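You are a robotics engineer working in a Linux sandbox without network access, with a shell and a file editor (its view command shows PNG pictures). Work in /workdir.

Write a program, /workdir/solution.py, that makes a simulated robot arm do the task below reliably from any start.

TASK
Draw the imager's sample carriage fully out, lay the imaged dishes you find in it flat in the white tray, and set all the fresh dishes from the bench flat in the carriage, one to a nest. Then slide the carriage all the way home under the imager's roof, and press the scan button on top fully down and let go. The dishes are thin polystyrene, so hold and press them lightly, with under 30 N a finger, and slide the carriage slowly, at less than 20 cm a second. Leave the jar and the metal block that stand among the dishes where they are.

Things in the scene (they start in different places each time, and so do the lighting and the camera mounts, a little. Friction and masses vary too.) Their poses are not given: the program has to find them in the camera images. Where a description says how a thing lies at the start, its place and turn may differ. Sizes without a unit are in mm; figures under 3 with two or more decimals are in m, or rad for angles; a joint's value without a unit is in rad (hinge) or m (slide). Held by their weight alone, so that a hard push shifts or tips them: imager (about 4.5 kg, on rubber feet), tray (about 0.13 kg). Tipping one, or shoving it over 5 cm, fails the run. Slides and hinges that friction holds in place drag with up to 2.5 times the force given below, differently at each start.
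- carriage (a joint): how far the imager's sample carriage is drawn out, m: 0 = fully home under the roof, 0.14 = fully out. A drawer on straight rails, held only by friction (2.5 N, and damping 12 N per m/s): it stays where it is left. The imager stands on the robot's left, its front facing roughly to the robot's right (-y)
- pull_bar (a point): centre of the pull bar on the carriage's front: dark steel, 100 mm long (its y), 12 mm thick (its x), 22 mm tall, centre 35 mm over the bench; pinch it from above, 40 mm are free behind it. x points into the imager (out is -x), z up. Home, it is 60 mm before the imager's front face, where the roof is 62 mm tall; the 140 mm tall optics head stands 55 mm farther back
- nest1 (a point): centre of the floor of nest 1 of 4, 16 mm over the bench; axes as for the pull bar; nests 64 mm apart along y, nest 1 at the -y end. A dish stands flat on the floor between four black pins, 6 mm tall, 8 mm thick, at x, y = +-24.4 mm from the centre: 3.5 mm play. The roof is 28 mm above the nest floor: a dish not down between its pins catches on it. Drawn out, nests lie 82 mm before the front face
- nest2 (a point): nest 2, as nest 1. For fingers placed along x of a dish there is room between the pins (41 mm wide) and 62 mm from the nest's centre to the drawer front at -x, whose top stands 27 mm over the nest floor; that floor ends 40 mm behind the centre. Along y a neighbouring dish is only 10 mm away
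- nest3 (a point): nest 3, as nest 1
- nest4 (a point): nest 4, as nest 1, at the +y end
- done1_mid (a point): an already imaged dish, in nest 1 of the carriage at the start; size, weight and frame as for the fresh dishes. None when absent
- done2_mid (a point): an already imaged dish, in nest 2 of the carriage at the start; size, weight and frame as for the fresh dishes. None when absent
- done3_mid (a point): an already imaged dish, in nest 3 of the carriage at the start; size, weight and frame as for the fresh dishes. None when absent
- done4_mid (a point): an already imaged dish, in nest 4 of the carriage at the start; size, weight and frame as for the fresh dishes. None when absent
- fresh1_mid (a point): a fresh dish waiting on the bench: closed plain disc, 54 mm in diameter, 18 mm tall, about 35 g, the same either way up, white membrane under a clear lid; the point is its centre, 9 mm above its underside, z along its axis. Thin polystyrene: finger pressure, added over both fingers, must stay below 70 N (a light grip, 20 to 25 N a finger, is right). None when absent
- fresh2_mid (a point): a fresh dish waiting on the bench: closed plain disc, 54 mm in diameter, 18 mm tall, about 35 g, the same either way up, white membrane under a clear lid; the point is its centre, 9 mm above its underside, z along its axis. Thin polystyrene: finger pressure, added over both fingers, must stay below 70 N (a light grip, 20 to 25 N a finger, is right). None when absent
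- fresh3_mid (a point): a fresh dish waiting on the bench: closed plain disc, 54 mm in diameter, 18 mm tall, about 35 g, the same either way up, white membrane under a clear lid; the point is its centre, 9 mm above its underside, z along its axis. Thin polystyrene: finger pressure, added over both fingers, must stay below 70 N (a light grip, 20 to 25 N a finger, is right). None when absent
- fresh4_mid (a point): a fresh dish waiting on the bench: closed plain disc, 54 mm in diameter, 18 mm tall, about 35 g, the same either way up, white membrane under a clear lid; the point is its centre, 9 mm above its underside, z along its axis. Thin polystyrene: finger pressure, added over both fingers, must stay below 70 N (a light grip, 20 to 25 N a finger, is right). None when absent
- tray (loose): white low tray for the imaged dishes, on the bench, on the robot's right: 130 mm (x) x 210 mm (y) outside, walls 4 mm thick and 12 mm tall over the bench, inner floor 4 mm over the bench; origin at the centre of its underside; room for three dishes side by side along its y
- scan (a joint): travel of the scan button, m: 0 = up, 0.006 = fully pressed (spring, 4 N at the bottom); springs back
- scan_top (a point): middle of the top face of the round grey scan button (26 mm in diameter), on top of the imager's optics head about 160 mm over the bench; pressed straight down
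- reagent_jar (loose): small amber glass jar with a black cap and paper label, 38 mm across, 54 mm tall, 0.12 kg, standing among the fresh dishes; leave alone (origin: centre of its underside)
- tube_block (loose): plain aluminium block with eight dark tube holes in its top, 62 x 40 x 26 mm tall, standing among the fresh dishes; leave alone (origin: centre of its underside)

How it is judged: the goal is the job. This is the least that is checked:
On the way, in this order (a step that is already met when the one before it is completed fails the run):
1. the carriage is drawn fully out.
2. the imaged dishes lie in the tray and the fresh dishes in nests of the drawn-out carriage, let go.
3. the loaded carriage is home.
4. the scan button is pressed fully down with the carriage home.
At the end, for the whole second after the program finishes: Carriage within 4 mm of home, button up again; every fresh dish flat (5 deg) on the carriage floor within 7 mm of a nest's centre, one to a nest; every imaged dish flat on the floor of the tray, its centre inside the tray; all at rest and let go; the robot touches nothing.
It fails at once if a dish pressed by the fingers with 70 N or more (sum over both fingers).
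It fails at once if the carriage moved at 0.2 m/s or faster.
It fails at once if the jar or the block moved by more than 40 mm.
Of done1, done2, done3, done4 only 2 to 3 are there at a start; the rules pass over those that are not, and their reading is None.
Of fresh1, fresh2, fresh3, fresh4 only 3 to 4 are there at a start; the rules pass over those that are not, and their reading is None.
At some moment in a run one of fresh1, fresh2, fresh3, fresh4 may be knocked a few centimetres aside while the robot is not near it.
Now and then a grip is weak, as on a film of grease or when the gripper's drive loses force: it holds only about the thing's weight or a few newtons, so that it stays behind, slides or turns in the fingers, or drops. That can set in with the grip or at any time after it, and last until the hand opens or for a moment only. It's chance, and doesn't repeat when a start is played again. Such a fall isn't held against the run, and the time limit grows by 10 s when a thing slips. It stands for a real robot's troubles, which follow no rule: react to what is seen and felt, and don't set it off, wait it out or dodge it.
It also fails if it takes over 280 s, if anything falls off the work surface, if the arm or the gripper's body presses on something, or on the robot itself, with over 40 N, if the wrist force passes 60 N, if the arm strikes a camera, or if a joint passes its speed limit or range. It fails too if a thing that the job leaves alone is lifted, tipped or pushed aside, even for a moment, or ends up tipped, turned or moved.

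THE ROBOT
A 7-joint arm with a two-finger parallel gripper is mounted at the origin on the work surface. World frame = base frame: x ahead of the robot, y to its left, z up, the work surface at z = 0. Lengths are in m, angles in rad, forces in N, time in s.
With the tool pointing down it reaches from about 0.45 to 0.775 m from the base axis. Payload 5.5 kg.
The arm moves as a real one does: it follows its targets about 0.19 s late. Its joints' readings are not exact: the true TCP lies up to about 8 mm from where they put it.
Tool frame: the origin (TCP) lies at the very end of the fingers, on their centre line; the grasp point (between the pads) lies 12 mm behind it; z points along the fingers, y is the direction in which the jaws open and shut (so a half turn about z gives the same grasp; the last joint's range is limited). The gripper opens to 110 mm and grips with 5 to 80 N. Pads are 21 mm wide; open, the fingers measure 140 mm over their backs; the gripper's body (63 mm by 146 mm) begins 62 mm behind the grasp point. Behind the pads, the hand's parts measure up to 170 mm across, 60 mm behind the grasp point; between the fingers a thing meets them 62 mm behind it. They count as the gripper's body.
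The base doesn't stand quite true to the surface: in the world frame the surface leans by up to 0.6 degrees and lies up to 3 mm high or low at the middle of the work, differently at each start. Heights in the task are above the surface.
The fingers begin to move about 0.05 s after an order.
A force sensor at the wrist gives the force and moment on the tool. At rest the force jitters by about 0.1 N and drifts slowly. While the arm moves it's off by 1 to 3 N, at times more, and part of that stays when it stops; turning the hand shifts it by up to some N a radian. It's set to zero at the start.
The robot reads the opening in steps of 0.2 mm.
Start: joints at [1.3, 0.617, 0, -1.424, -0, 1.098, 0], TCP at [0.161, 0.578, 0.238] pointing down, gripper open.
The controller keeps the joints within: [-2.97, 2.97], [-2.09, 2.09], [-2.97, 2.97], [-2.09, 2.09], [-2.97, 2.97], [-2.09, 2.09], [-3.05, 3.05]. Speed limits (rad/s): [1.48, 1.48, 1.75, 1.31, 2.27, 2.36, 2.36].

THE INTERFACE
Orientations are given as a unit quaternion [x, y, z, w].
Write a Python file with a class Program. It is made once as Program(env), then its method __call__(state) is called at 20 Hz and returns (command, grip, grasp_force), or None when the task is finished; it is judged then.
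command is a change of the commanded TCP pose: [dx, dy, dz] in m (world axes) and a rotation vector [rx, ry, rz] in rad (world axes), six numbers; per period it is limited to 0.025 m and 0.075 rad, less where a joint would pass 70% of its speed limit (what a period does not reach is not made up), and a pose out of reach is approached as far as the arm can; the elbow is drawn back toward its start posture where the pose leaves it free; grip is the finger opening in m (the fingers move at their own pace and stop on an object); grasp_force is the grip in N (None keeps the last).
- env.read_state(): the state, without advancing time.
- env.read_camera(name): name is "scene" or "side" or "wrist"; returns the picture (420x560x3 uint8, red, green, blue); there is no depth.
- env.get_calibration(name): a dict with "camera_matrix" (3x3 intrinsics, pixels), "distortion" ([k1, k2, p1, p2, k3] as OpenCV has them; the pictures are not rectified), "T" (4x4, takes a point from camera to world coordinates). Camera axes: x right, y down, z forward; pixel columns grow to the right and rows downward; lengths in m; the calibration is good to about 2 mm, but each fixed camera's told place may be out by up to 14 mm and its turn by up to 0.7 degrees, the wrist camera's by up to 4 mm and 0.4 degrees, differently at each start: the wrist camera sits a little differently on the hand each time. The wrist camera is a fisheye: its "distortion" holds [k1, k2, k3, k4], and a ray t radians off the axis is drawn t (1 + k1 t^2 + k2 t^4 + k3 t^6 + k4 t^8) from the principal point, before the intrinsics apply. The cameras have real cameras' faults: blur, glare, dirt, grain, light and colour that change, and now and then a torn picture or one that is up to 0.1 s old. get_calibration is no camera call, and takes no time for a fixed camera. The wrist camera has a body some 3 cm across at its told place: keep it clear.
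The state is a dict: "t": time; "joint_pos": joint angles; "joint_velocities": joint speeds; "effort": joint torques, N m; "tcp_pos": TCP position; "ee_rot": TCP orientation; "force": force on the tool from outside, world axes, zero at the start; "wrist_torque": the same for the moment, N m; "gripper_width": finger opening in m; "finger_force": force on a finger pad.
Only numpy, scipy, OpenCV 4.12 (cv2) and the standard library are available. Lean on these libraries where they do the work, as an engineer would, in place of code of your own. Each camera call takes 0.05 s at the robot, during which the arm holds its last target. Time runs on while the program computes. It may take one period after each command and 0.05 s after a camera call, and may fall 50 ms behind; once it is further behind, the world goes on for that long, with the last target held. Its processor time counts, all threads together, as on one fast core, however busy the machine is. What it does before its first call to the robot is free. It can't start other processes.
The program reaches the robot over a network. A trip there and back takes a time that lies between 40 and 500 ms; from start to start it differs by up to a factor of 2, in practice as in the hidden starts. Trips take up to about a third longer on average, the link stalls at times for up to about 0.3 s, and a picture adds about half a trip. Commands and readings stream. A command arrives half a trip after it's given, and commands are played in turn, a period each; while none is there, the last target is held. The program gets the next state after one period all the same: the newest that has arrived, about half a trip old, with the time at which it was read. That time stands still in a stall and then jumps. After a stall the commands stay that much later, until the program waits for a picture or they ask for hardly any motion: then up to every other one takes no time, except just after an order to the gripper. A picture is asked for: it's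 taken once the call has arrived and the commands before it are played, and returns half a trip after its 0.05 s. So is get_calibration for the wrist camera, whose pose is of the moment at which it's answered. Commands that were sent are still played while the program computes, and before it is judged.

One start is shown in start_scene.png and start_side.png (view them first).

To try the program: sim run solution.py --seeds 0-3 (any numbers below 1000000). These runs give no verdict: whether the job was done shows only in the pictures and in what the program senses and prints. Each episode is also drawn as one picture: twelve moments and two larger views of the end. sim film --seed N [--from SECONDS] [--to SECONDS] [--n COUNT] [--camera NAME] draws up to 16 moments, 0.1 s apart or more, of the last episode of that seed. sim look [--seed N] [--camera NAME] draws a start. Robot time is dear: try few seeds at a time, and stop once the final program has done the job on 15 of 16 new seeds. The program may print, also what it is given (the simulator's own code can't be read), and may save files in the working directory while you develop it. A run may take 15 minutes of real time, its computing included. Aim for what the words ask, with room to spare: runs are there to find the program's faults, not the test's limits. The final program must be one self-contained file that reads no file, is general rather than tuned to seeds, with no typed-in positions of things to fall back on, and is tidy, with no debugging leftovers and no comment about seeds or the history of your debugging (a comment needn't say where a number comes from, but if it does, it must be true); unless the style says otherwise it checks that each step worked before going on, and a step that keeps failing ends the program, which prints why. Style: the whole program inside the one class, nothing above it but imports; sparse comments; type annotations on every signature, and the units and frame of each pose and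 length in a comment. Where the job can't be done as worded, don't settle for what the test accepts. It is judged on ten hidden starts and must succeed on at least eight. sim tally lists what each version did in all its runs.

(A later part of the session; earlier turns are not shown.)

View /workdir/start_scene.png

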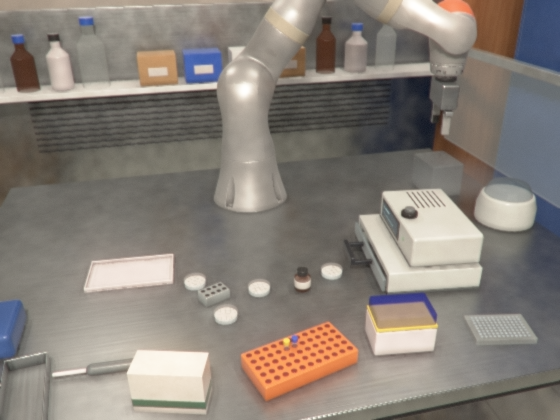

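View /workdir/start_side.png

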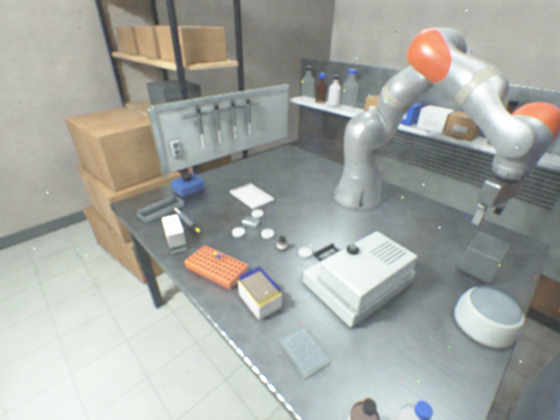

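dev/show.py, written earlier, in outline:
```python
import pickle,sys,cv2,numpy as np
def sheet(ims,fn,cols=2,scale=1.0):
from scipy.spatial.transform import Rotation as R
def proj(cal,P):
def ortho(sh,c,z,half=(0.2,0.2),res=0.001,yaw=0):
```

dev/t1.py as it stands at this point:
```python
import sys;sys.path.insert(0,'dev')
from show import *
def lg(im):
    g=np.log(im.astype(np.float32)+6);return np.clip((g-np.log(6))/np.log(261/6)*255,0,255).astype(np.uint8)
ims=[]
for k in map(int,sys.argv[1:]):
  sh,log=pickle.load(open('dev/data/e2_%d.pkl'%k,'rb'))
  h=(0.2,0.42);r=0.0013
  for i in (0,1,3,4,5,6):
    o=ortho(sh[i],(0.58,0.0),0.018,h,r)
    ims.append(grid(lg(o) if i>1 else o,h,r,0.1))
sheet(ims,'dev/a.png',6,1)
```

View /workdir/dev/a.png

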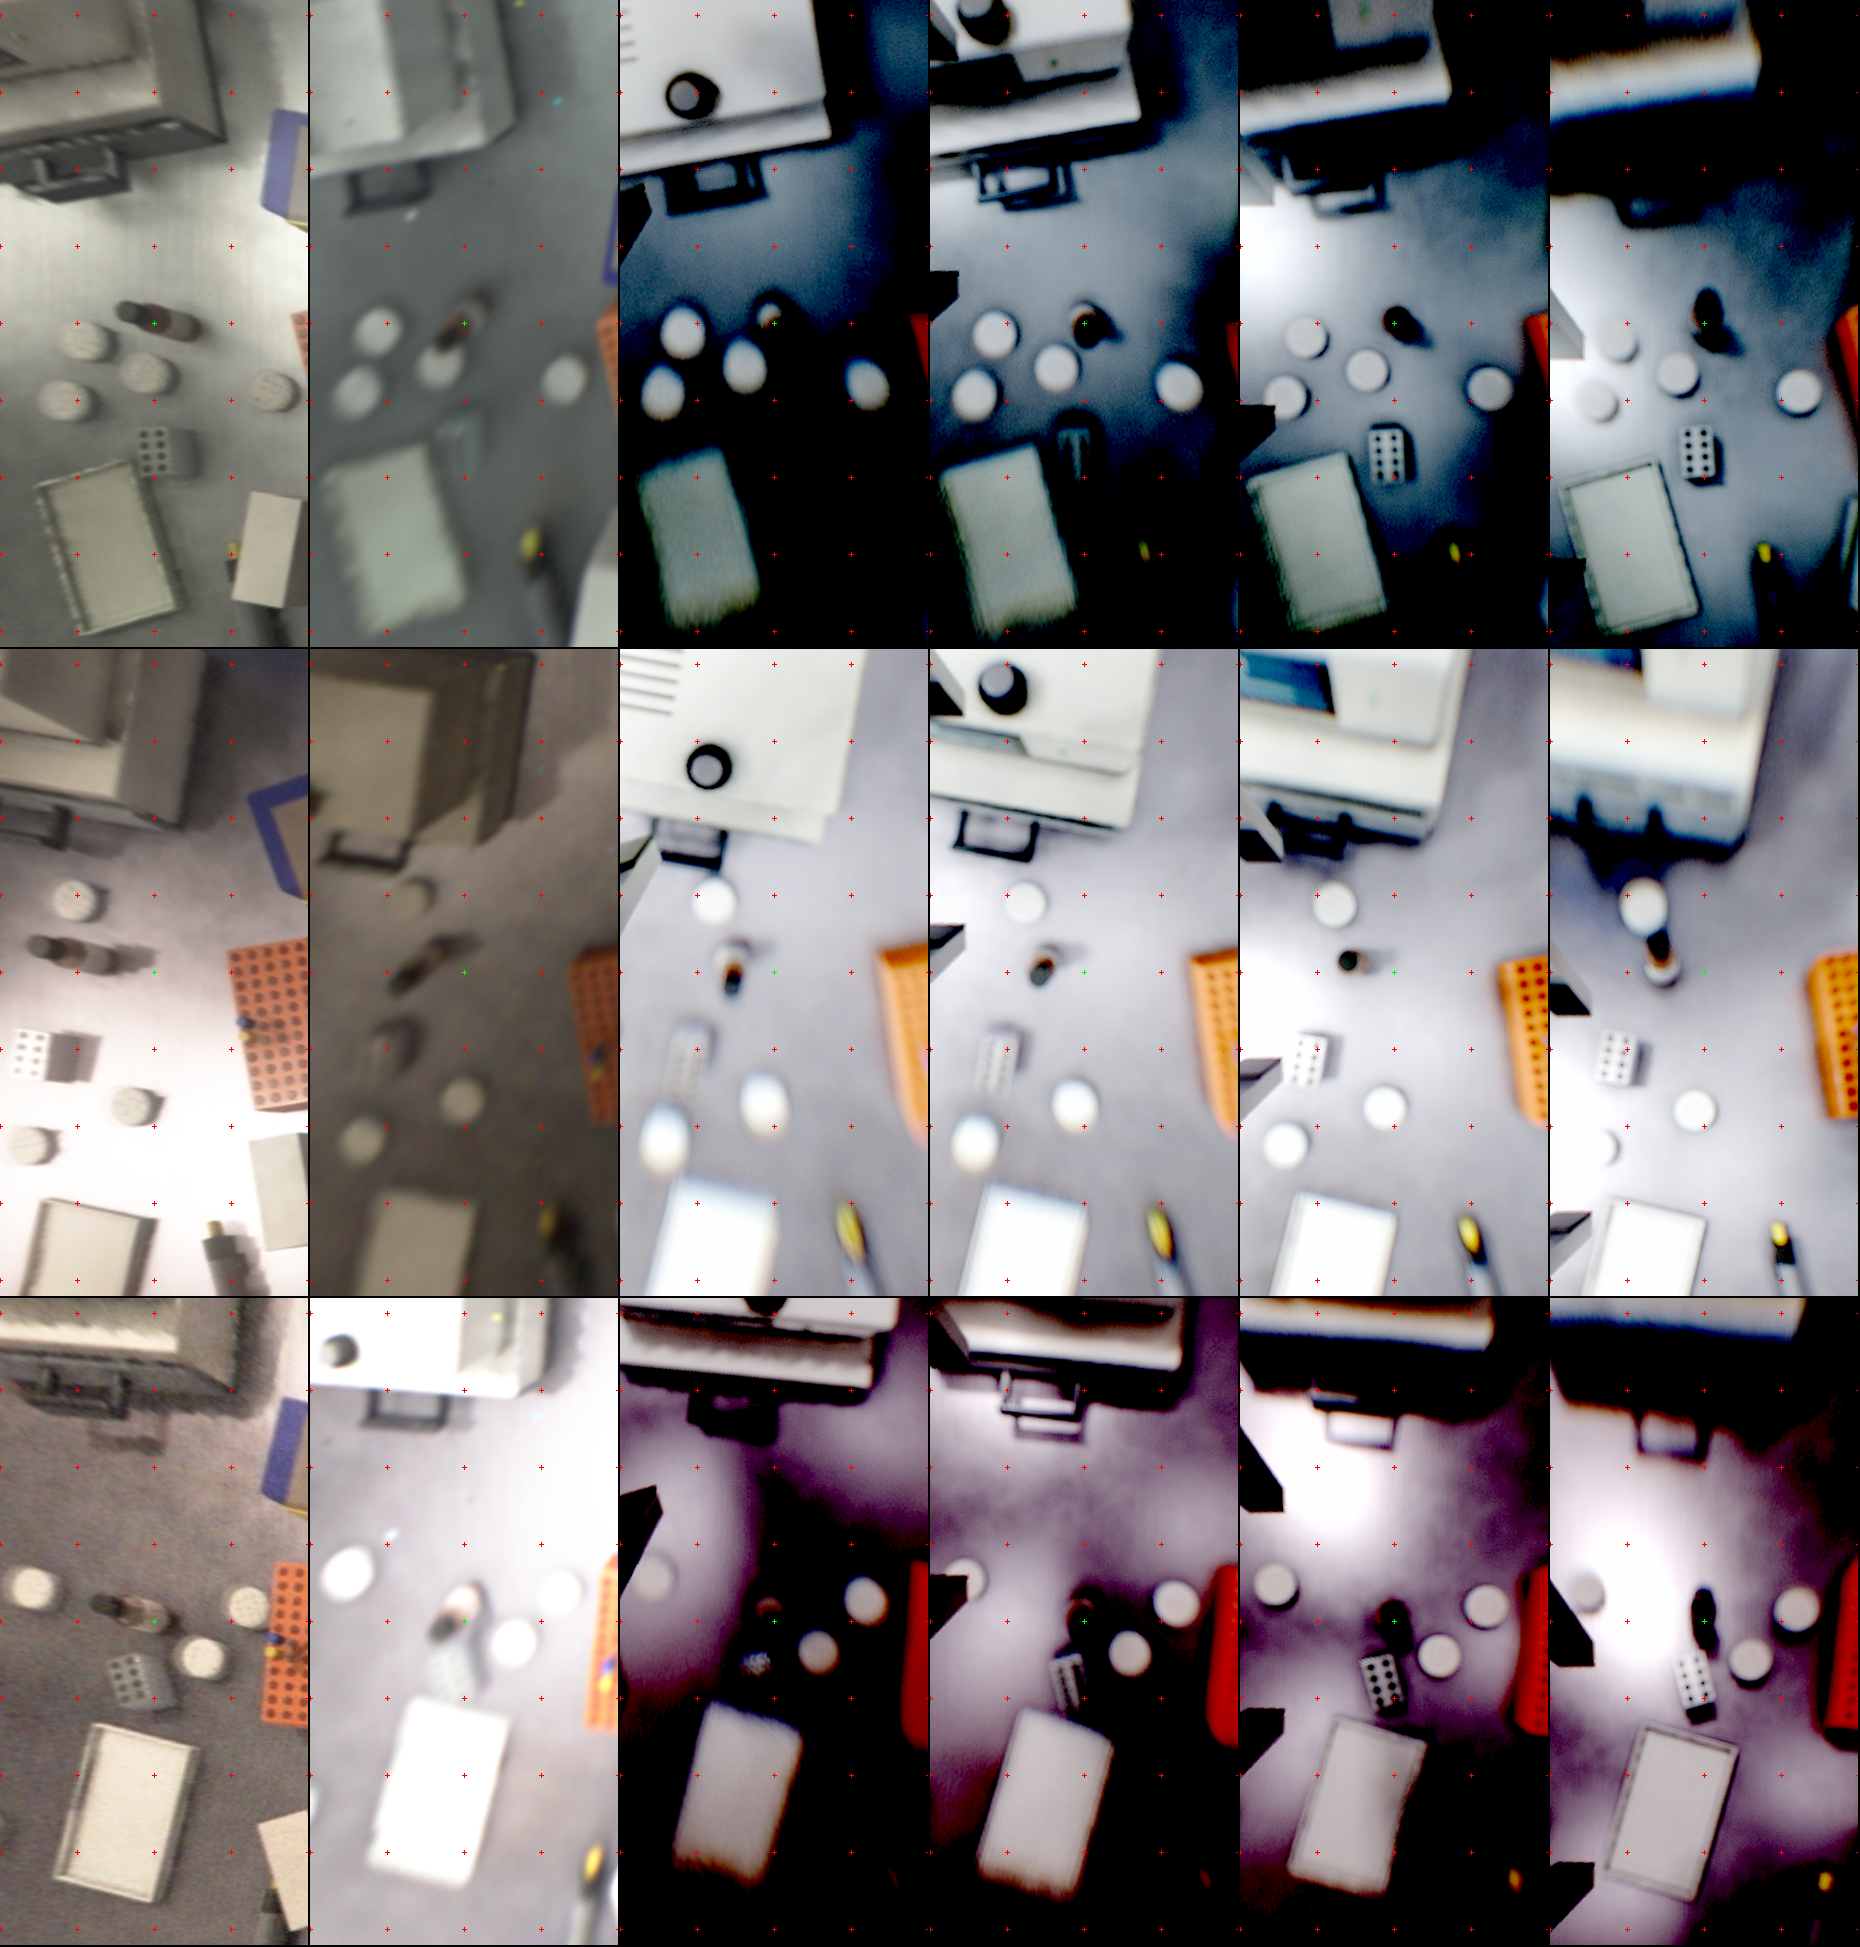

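```bash
cd /workdir; cat > dev/t2.py <<'EOF'
import sys;sys.path.insert(0,'dev')
from show import *
def lg(im):
    g=np.log(im.astype(np.float32)+15);return np.clip((g-np.log(15))/np.log(270/15)*255,0,255).astype(np.uint8)
sh,log=pickle.load(open('dev/data/e2_4.pkl','rb'))
h=(0.2,0.19);r=0.0005
yaw=np.radians(-10);c=np.array([0.476,0.178]);c=c+0.15*np.array([-np.sin(yaw),np.cos(yaw)])
ims=[grid(lg(ortho(sh[i],c,z,h,r,yaw)),h,r,0.05) for i,z in ((3,0.14),(4,0.14),(4,0.062),(4,0.046))]
sheet(ims,'dev/a.png',2,1)
sh,log=pickle.load(open('dev/data/e3_0.pkl','rb'))
yaw=np.radians(-11.5);c=np.array([0.5148, 0.2105]);h=(0.17,0.15)
ims=[grid((ortho(sh[i],c,z,h,r,yaw)),h,r,0.05) for i,z in ((5,0.016),(8,0.016),(7,0.022),(6,0.043))]
sheet(ims,'dev/b.png',2,1)
EOF
python3 dev/t2.py
```

View /workdir/dev/a.png

View /workdir/dev/b.png

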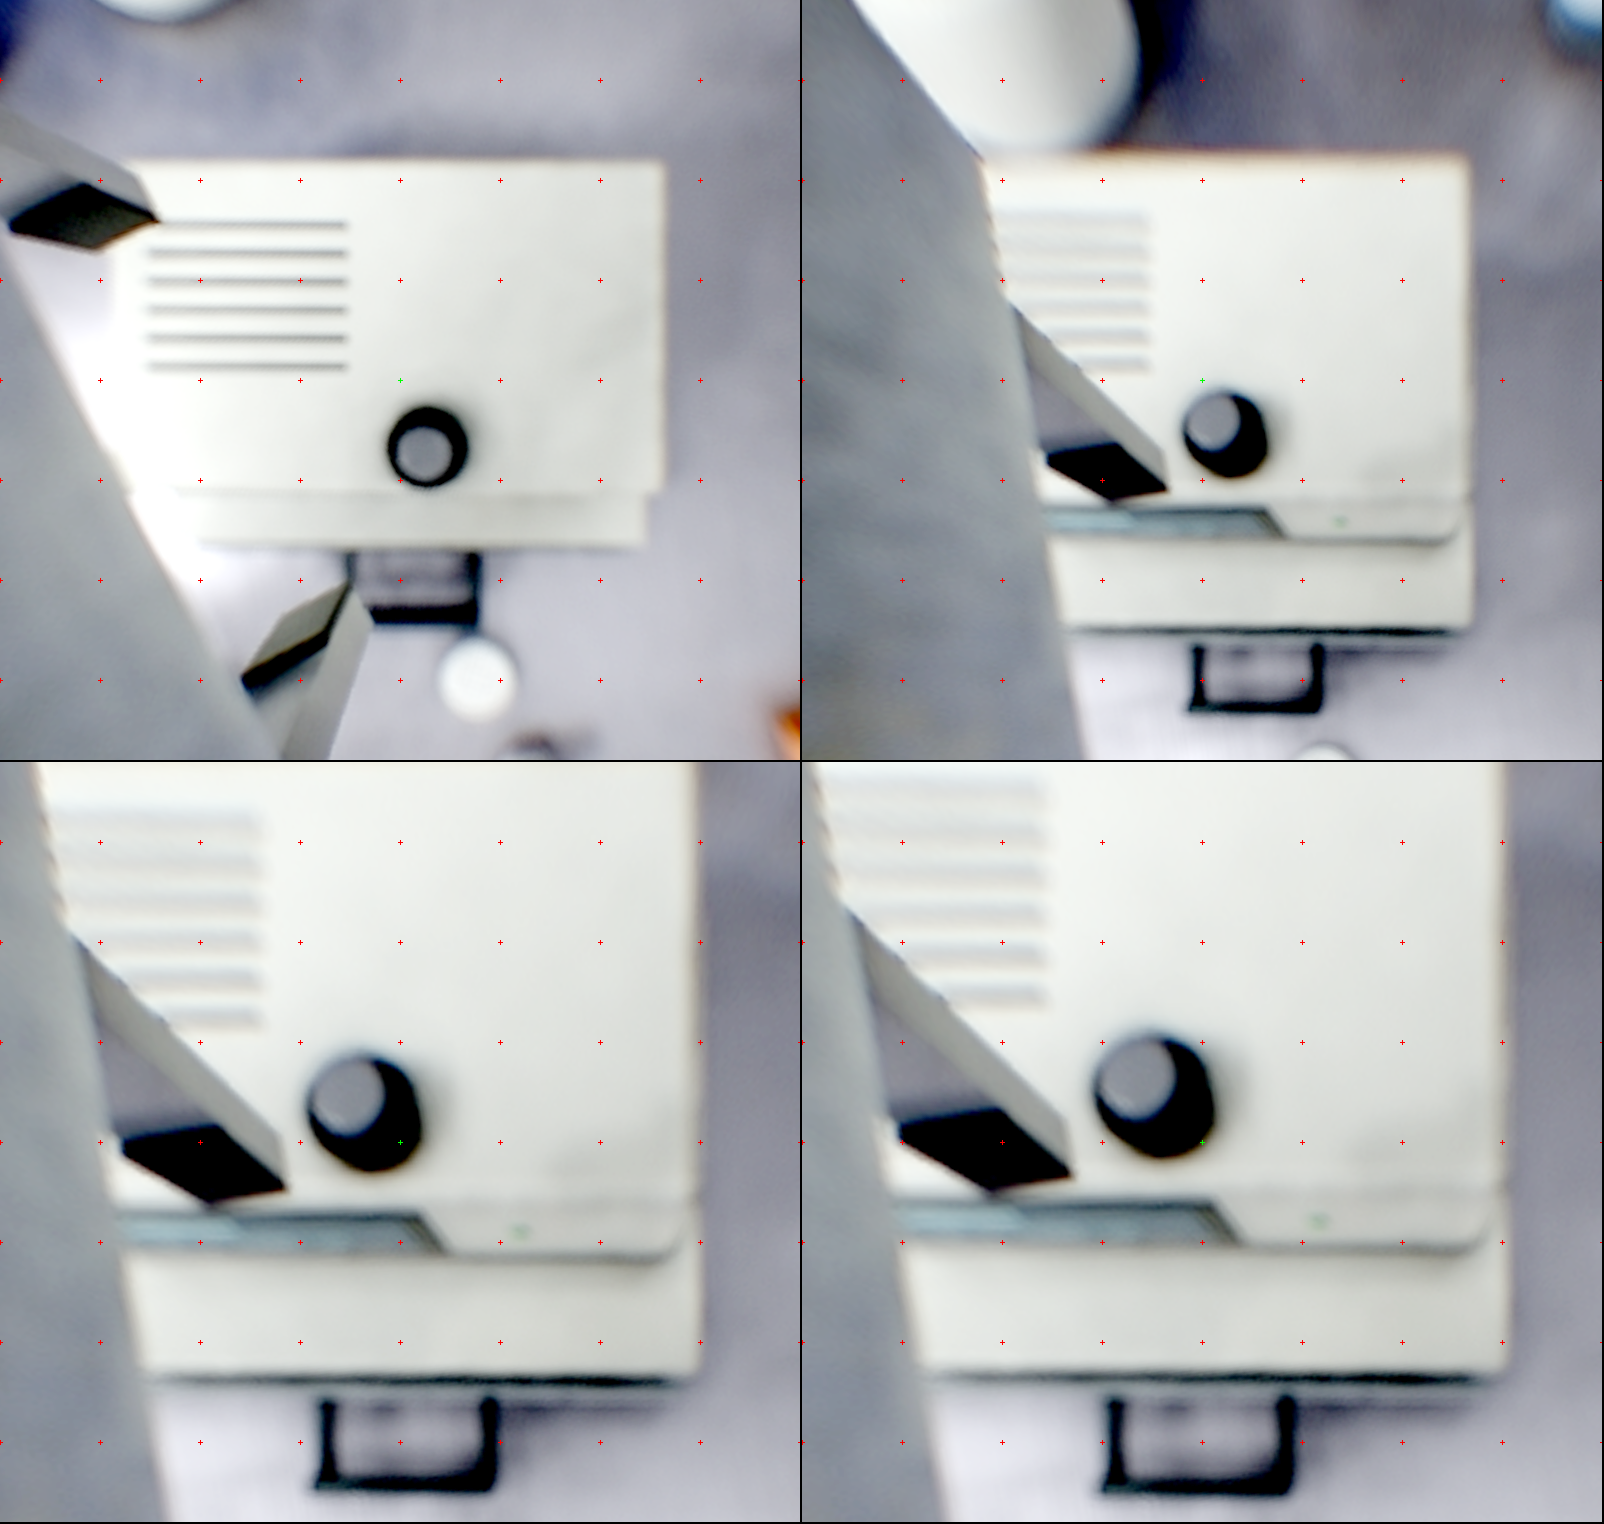

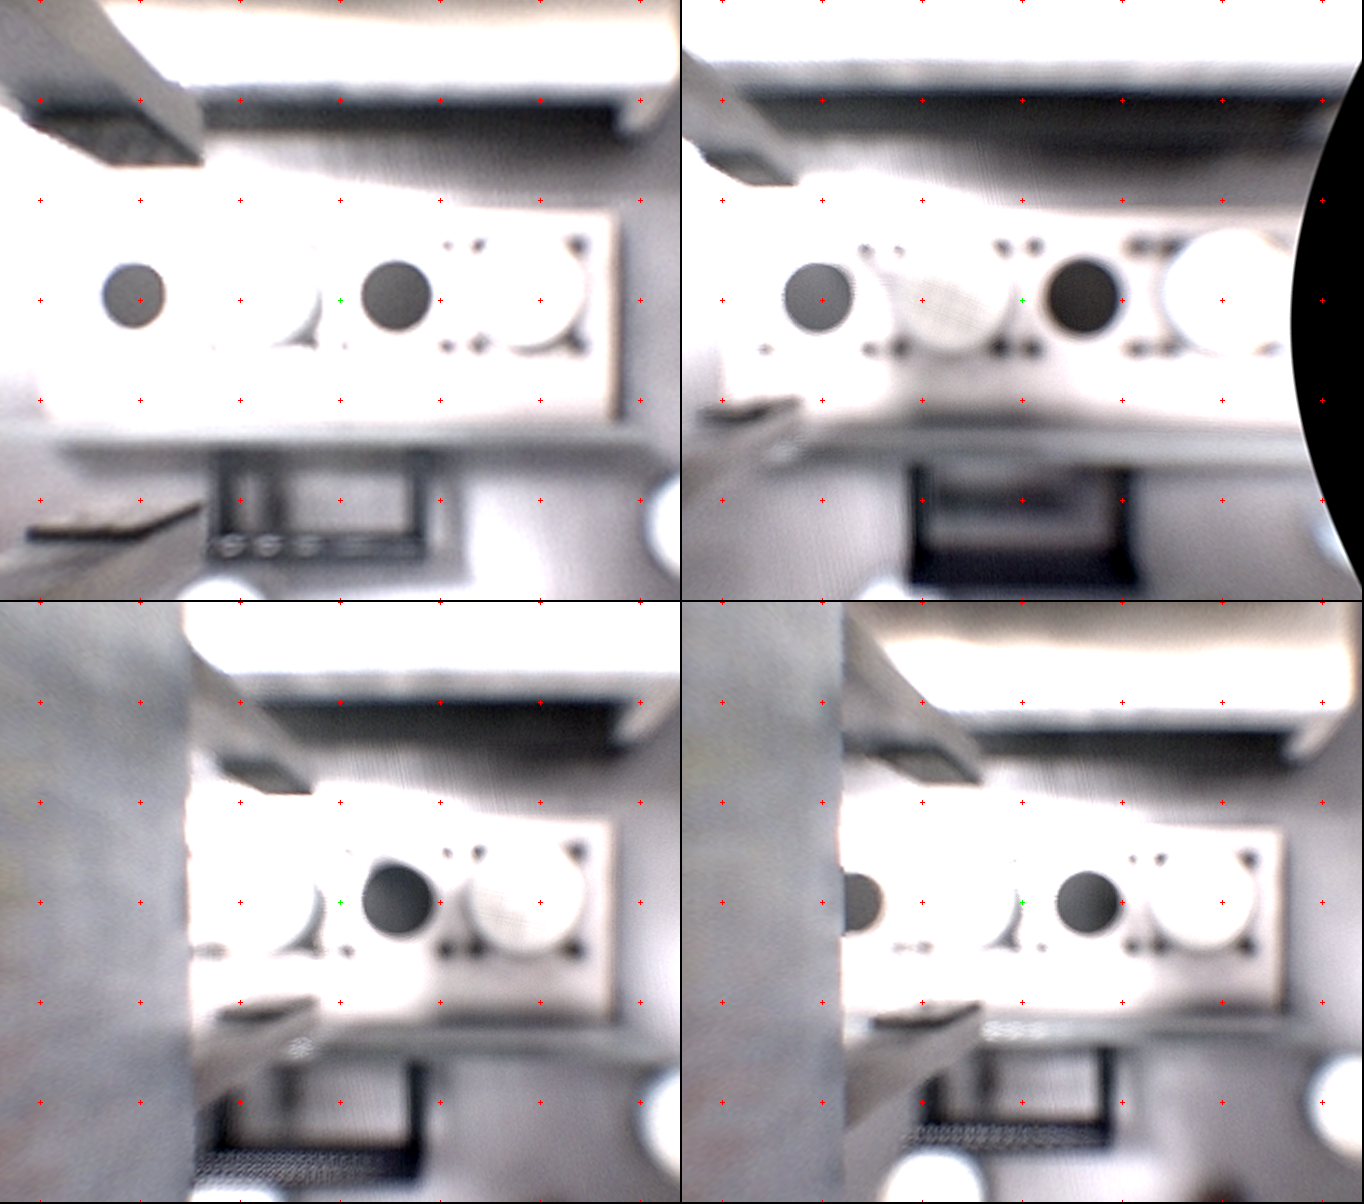

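```bash
cd /workdir; cat > dev/vis.py <<'EOF'
from __future__ import annotations
from types import SimpleNamespace
import cv2, numpy as np
from scipy.optimize import least_squares
from scipy.ndimage import maximum_filter
from scipy.spatial.transform import Rotation

class Vis:
    def make_view(self, picture, cal, hand, width):
        gray = cv2.GaussianBlur(picture.astype(np.float32).mean(axis=2), (0, 0), 0.8)
        view = SimpleNamespace(rgb=picture, gray=gray, K=np.array(cal["camera_matrix"]), D=np.array(cal["distortion"]),
                               R=cal["T"][:3, :3], C=cal["T"][:3, 3].copy(), free=np.ones(gray.shape, np.uint8), hand=hand)
        view.free[:3] = view.free[-3:] = view.free[:, :3] = view.free[:, -3:] = 0
        if hand is not None:
            boxes = [((-0.034, 0.034), (-0.078, 0.078), (-0.11, -0.072))]
            boxes += [((-0.014, 0.014), (s * (width / 2 - 0.004), s * (width / 2 + 0.02)), (-0.075, 0.004)) for s in (-1, 1)]
            for box in boxes:
                corners = np.stack(np.meshgrid(*[np.linspace(*b, 6) for b in box]), -1).reshape(-1, 3)
                px = self.project(view, corners @ hand[:3, :3].T + hand[:3, 3])
                cv2.fillConvexPoly(view.free, cv2.convexHull(px.astype(np.int32)), 0)
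            rows, cols = np.indices(gray.shape)
            view.free[np.hypot(cols - view.K[0, 2], rows - view.K[1, 2]) > 1.15 * view.K[0, 0]] = 0
        return view

    def project(self, view, points):
        local = (points.reshape(-1, 3) - view.C) @ view.R
        local[:, 2] = np.maximum(local[:, 2], 1e-3)
        if view.hand is None:
            px = cv2.projectPoints(local, np.zeros(3), np.zeros(3), view.K, view.D)[0]
        else:
            px = cv2.fisheye.distortPoints((local[:, :2] / local[:, 2:])[None], view.K, view.D)
        return px.reshape(*points.shape[:-1], 2).astype(np.float32)

    def flatten(self, view, image, area, z, res):
        x0, x1, y0, y1 = area
        plane = view.R.T @ np.column_stack([[res, 0, 0], [0, res, 0], np.array([x0, y0, z]) - view.C])
        maker = cv2.initUndistortRectifyMap if view.hand is None else cv2.fisheye.initUndistortRectifyMap
        size = (round((x1 - x0) / res), round((y1 - y0) / res))
        mx, my = maker(view.K, view.D, np.linalg.inv(plane), np.eye(3), size, cv2.CV_32FC1)
        return cv2.remap(image, mx, my, cv2.INTER_LINEAR), cv2.remap(view.free, mx, my, cv2.INTER_NEAREST)

    def edge_field(self, view, area, z, res):
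        flat, free = self.flatten(view, view.gray, area, z, res)
        flat = cv2.GaussianBlur(np.log(flat + 15), (0, 0), 0.7)
        g = np.dstack(np.gradient(flat)[::-1])
        free = cv2.erode(free, np.ones((5, 5), np.uint8))
        size = np.linalg.norm(g, axis=2)
        floor = 0.01 + 2 * (np.median(size[free > 0]) if free.any() else 0)
        return (g * (free / np.hypot(size, floor))[..., None]).astype(np.float32), free

    def ring(self, r, z, sign, centre=(0, 0), n=48):
        a = np.arange(n) * 2 * np.pi / n
        return np.column_stack([centre[0] + r * np.cos(a), centre[1] + r * np.sin(a), np.full(n, z), np.cos(a), np.sin(a), np.full(n, sign)])

    def box(self, x0, x1, y0, y1, z, sign, step=0.006):
        rows = [(x, y, z, nx, 0, sign) for x, nx in ((x0, -1), (x1, 1)) for y in np.linspace(y0, y1, int((y1 - y0) / step) + 2)[1:-1]]
        rows += [(x, y, z, 0, ny, sign) for y, ny in ((y0, -1), (y1, 1)) for x in np.linspace(x0, x1, int((x1 - x0) / step) + 2)[1:-1]]
        return np.array(rows)

    def posed(self, model, pose):
        c, s = np.cos(pose[3]), np.sin(pose[3])
        turn = np.array([[c, s], [-s, c]])
        out = model.copy()
        out[:, :2], out[:, 3:5] = model[:, :2] @ turn, model[:, 3:5] @ turn
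        out[:, :3] += pose[:3]
        return out

    def match(self, field, model, yaws, res):
        best, best_yaw = np.full(field.shape[:2], -1.0, np.float32), np.zeros(field.shape[:2])
        field = cv2.GaussianBlur(field, (0, 0), 0.8)
        for yaw in yaws:
            m = self.posed(model, np.array([0, 0, 0, yaw]))
            half = int(np.abs(m[:, :2]).max() / res) + 1
            kernel = np.zeros((2 * half + 1, 2 * half + 1, 2), np.float32)
            ij = np.round(m[:, :2] / res).astype(int) + half
            np.add.at(kernel, (ij[:, 1], ij[:, 0]), -m[:, 3:5] * m[:, 5:] / len(m))
            score = cv2.matchTemplate(cv2.copyMakeBorder(field, half, half, half, half, cv2.BORDER_CONSTANT), kernel, cv2.TM_CCORR)
            best_yaw[score > best] = yaw
            best = np.maximum(best, score)
        return best, best_yaw

    def peaks(self, score, area, res, apart, least):
        rows, cols = np.nonzero((score == maximum_filter(score, int(2 * apart / res) + 1)) & (score > least))
        order = np.argsort(-score[rows, cols])
        return [(np.array([area[0] + cols[i] * res, area[2] + rows[i] * res]), float(score[rows[i], cols[i]]), (rows[i], cols[i])) for i in order]
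EOF
cat > dev/t3.py <<'EOF'
import sys;sys.path.insert(0,'dev')
from show import *
from vis import Vis
import time
V=Vis()
def mk(s):
    E=None
    if s['name']=='wrist':
        E=np.eye(4);E[:3,:3]=R.from_quat(s['s']['ee_rot']).as_matrix();E[:3,3]=s['s']['tcp_pos']
    return V.make_view(s['im'],s['cal'],E,s['s']['gripper_width'])
def lg(im):
    g=np.log(im.astype(np.float32)+15);return np.clip((g-np.log(15))/np.log(270/15)*255,0,255).astype(np.uint8)
if __name__=='__main__':
  ims=[];i2=[]
  for k in range(7):
    sh,log=pickle.load(open('dev/data/e2_%d.pkl'%k if k else 'dev/data/e1_0.pkl','rb'))
    v=mk(sh[3]); area=(0.3,0.75,0.15,0.65);res=0.002
    t=time.process_time()
    f,free=V.edge_field(v,area,0.14,res)
    model=np.vstack([V.box(-0.082,0.082,-0.135,0.135,0,1)]+[V.box(-0.020+0.014*i-0.002,-0.020+0.014*i+0.002,0.021,0.119,0,-1,0.012) for i in range(6)])
    sc,yw=V.match(f,model,np.radians(np.arange(55,126,2.5)),res)
    pk=V.peaks(sc,area,res,0.006,0.05)
    p,s,ij=pk[0];yaw=yw[ij]
    sb,_=V.match(f,V.ring(0.02,0,-1),[0],res);pb=V.peaks(sb,area,res,0.02,0.1)
    d=pb[0][0]-p
    print(k,p,np.degrees(yaw),[round(q[1],2) for q in pk[:3]],'button',pb[0][0],[round(q[1],2) for q in pb[:3]],d@[np.cos(yaw),np.sin(yaw)],d@[-np.sin(yaw),np.cos(yaw)],time.process_time()-t)
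    ims.append(grid(lg(ortho(sh[3],p,0.14,(0.17,0.17),0.0008,yaw-np.pi/2)),(0.17,0.17),0.0008))
    if k in(0,2,4,6): i2.append((sh[4]['im']*(0.5+0.5*mk(sh[4]).free[...,None])).astype(np.uint8))
  sheet(ims,'dev/a.png',4);sheet(i2,'dev/b.png',2)
EOF
python3 dev/t3.py
```

View /workdir/dev/a.png

View /workdir/dev/b.png

```text
0 [0.566 0.428] 77.5 [0.53, 0.45, 0.33] button [0.574 0.362] [0.9, 0.67, 0.52] -0.06270401955841083 -0.022095382576874278 0.2423627129999999
1 [0.468 0.368] 100.0 [0.36, 0.29, 0.29] button [0.492 0.31 ] [0.8, 0.55, 0.55] -0.06128640593871439 -0.013563791767611057 0.252046577
2 [0.456 0.432] 77.5 [0.32, 0.31, 0.3] button [0.458 0.374] [0.94, 0.67, 0.56] -0.05619228918507998 -0.014506089622649848 0.250124276
3 [0.502 0.464] 92.5 [0.47, 0.47, 0.24] button [0.71  0.546] [0.83, 0.77, 0.72] 0.07284912159772255 -0.21137881985298393 0.24558377500000006
4 [0.506 0.352] 80.0 [0.54, 0.43, 0.29] button [0.508 0.29 ] [0.95, 0.78, 0.61] -0.06071078433142298 -0.012735802521374094 0.24607766500000006
5 [0.544 0.466] 85.0 [0.65, 0.3, 0.28] button [0.556 0.408] [0.74, 0.68, 0.61] -0.056733423576349286 -0.017009369456465126 0.26315013200000026
6 [0.478 0.504] 85.0 [0.46, 0.32, 0.3] button [0.486 0.45 ] [0.78, 0.68, 0.59] -0.05309726775497304 -0.012675967693107516 0.25236366599999993
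```

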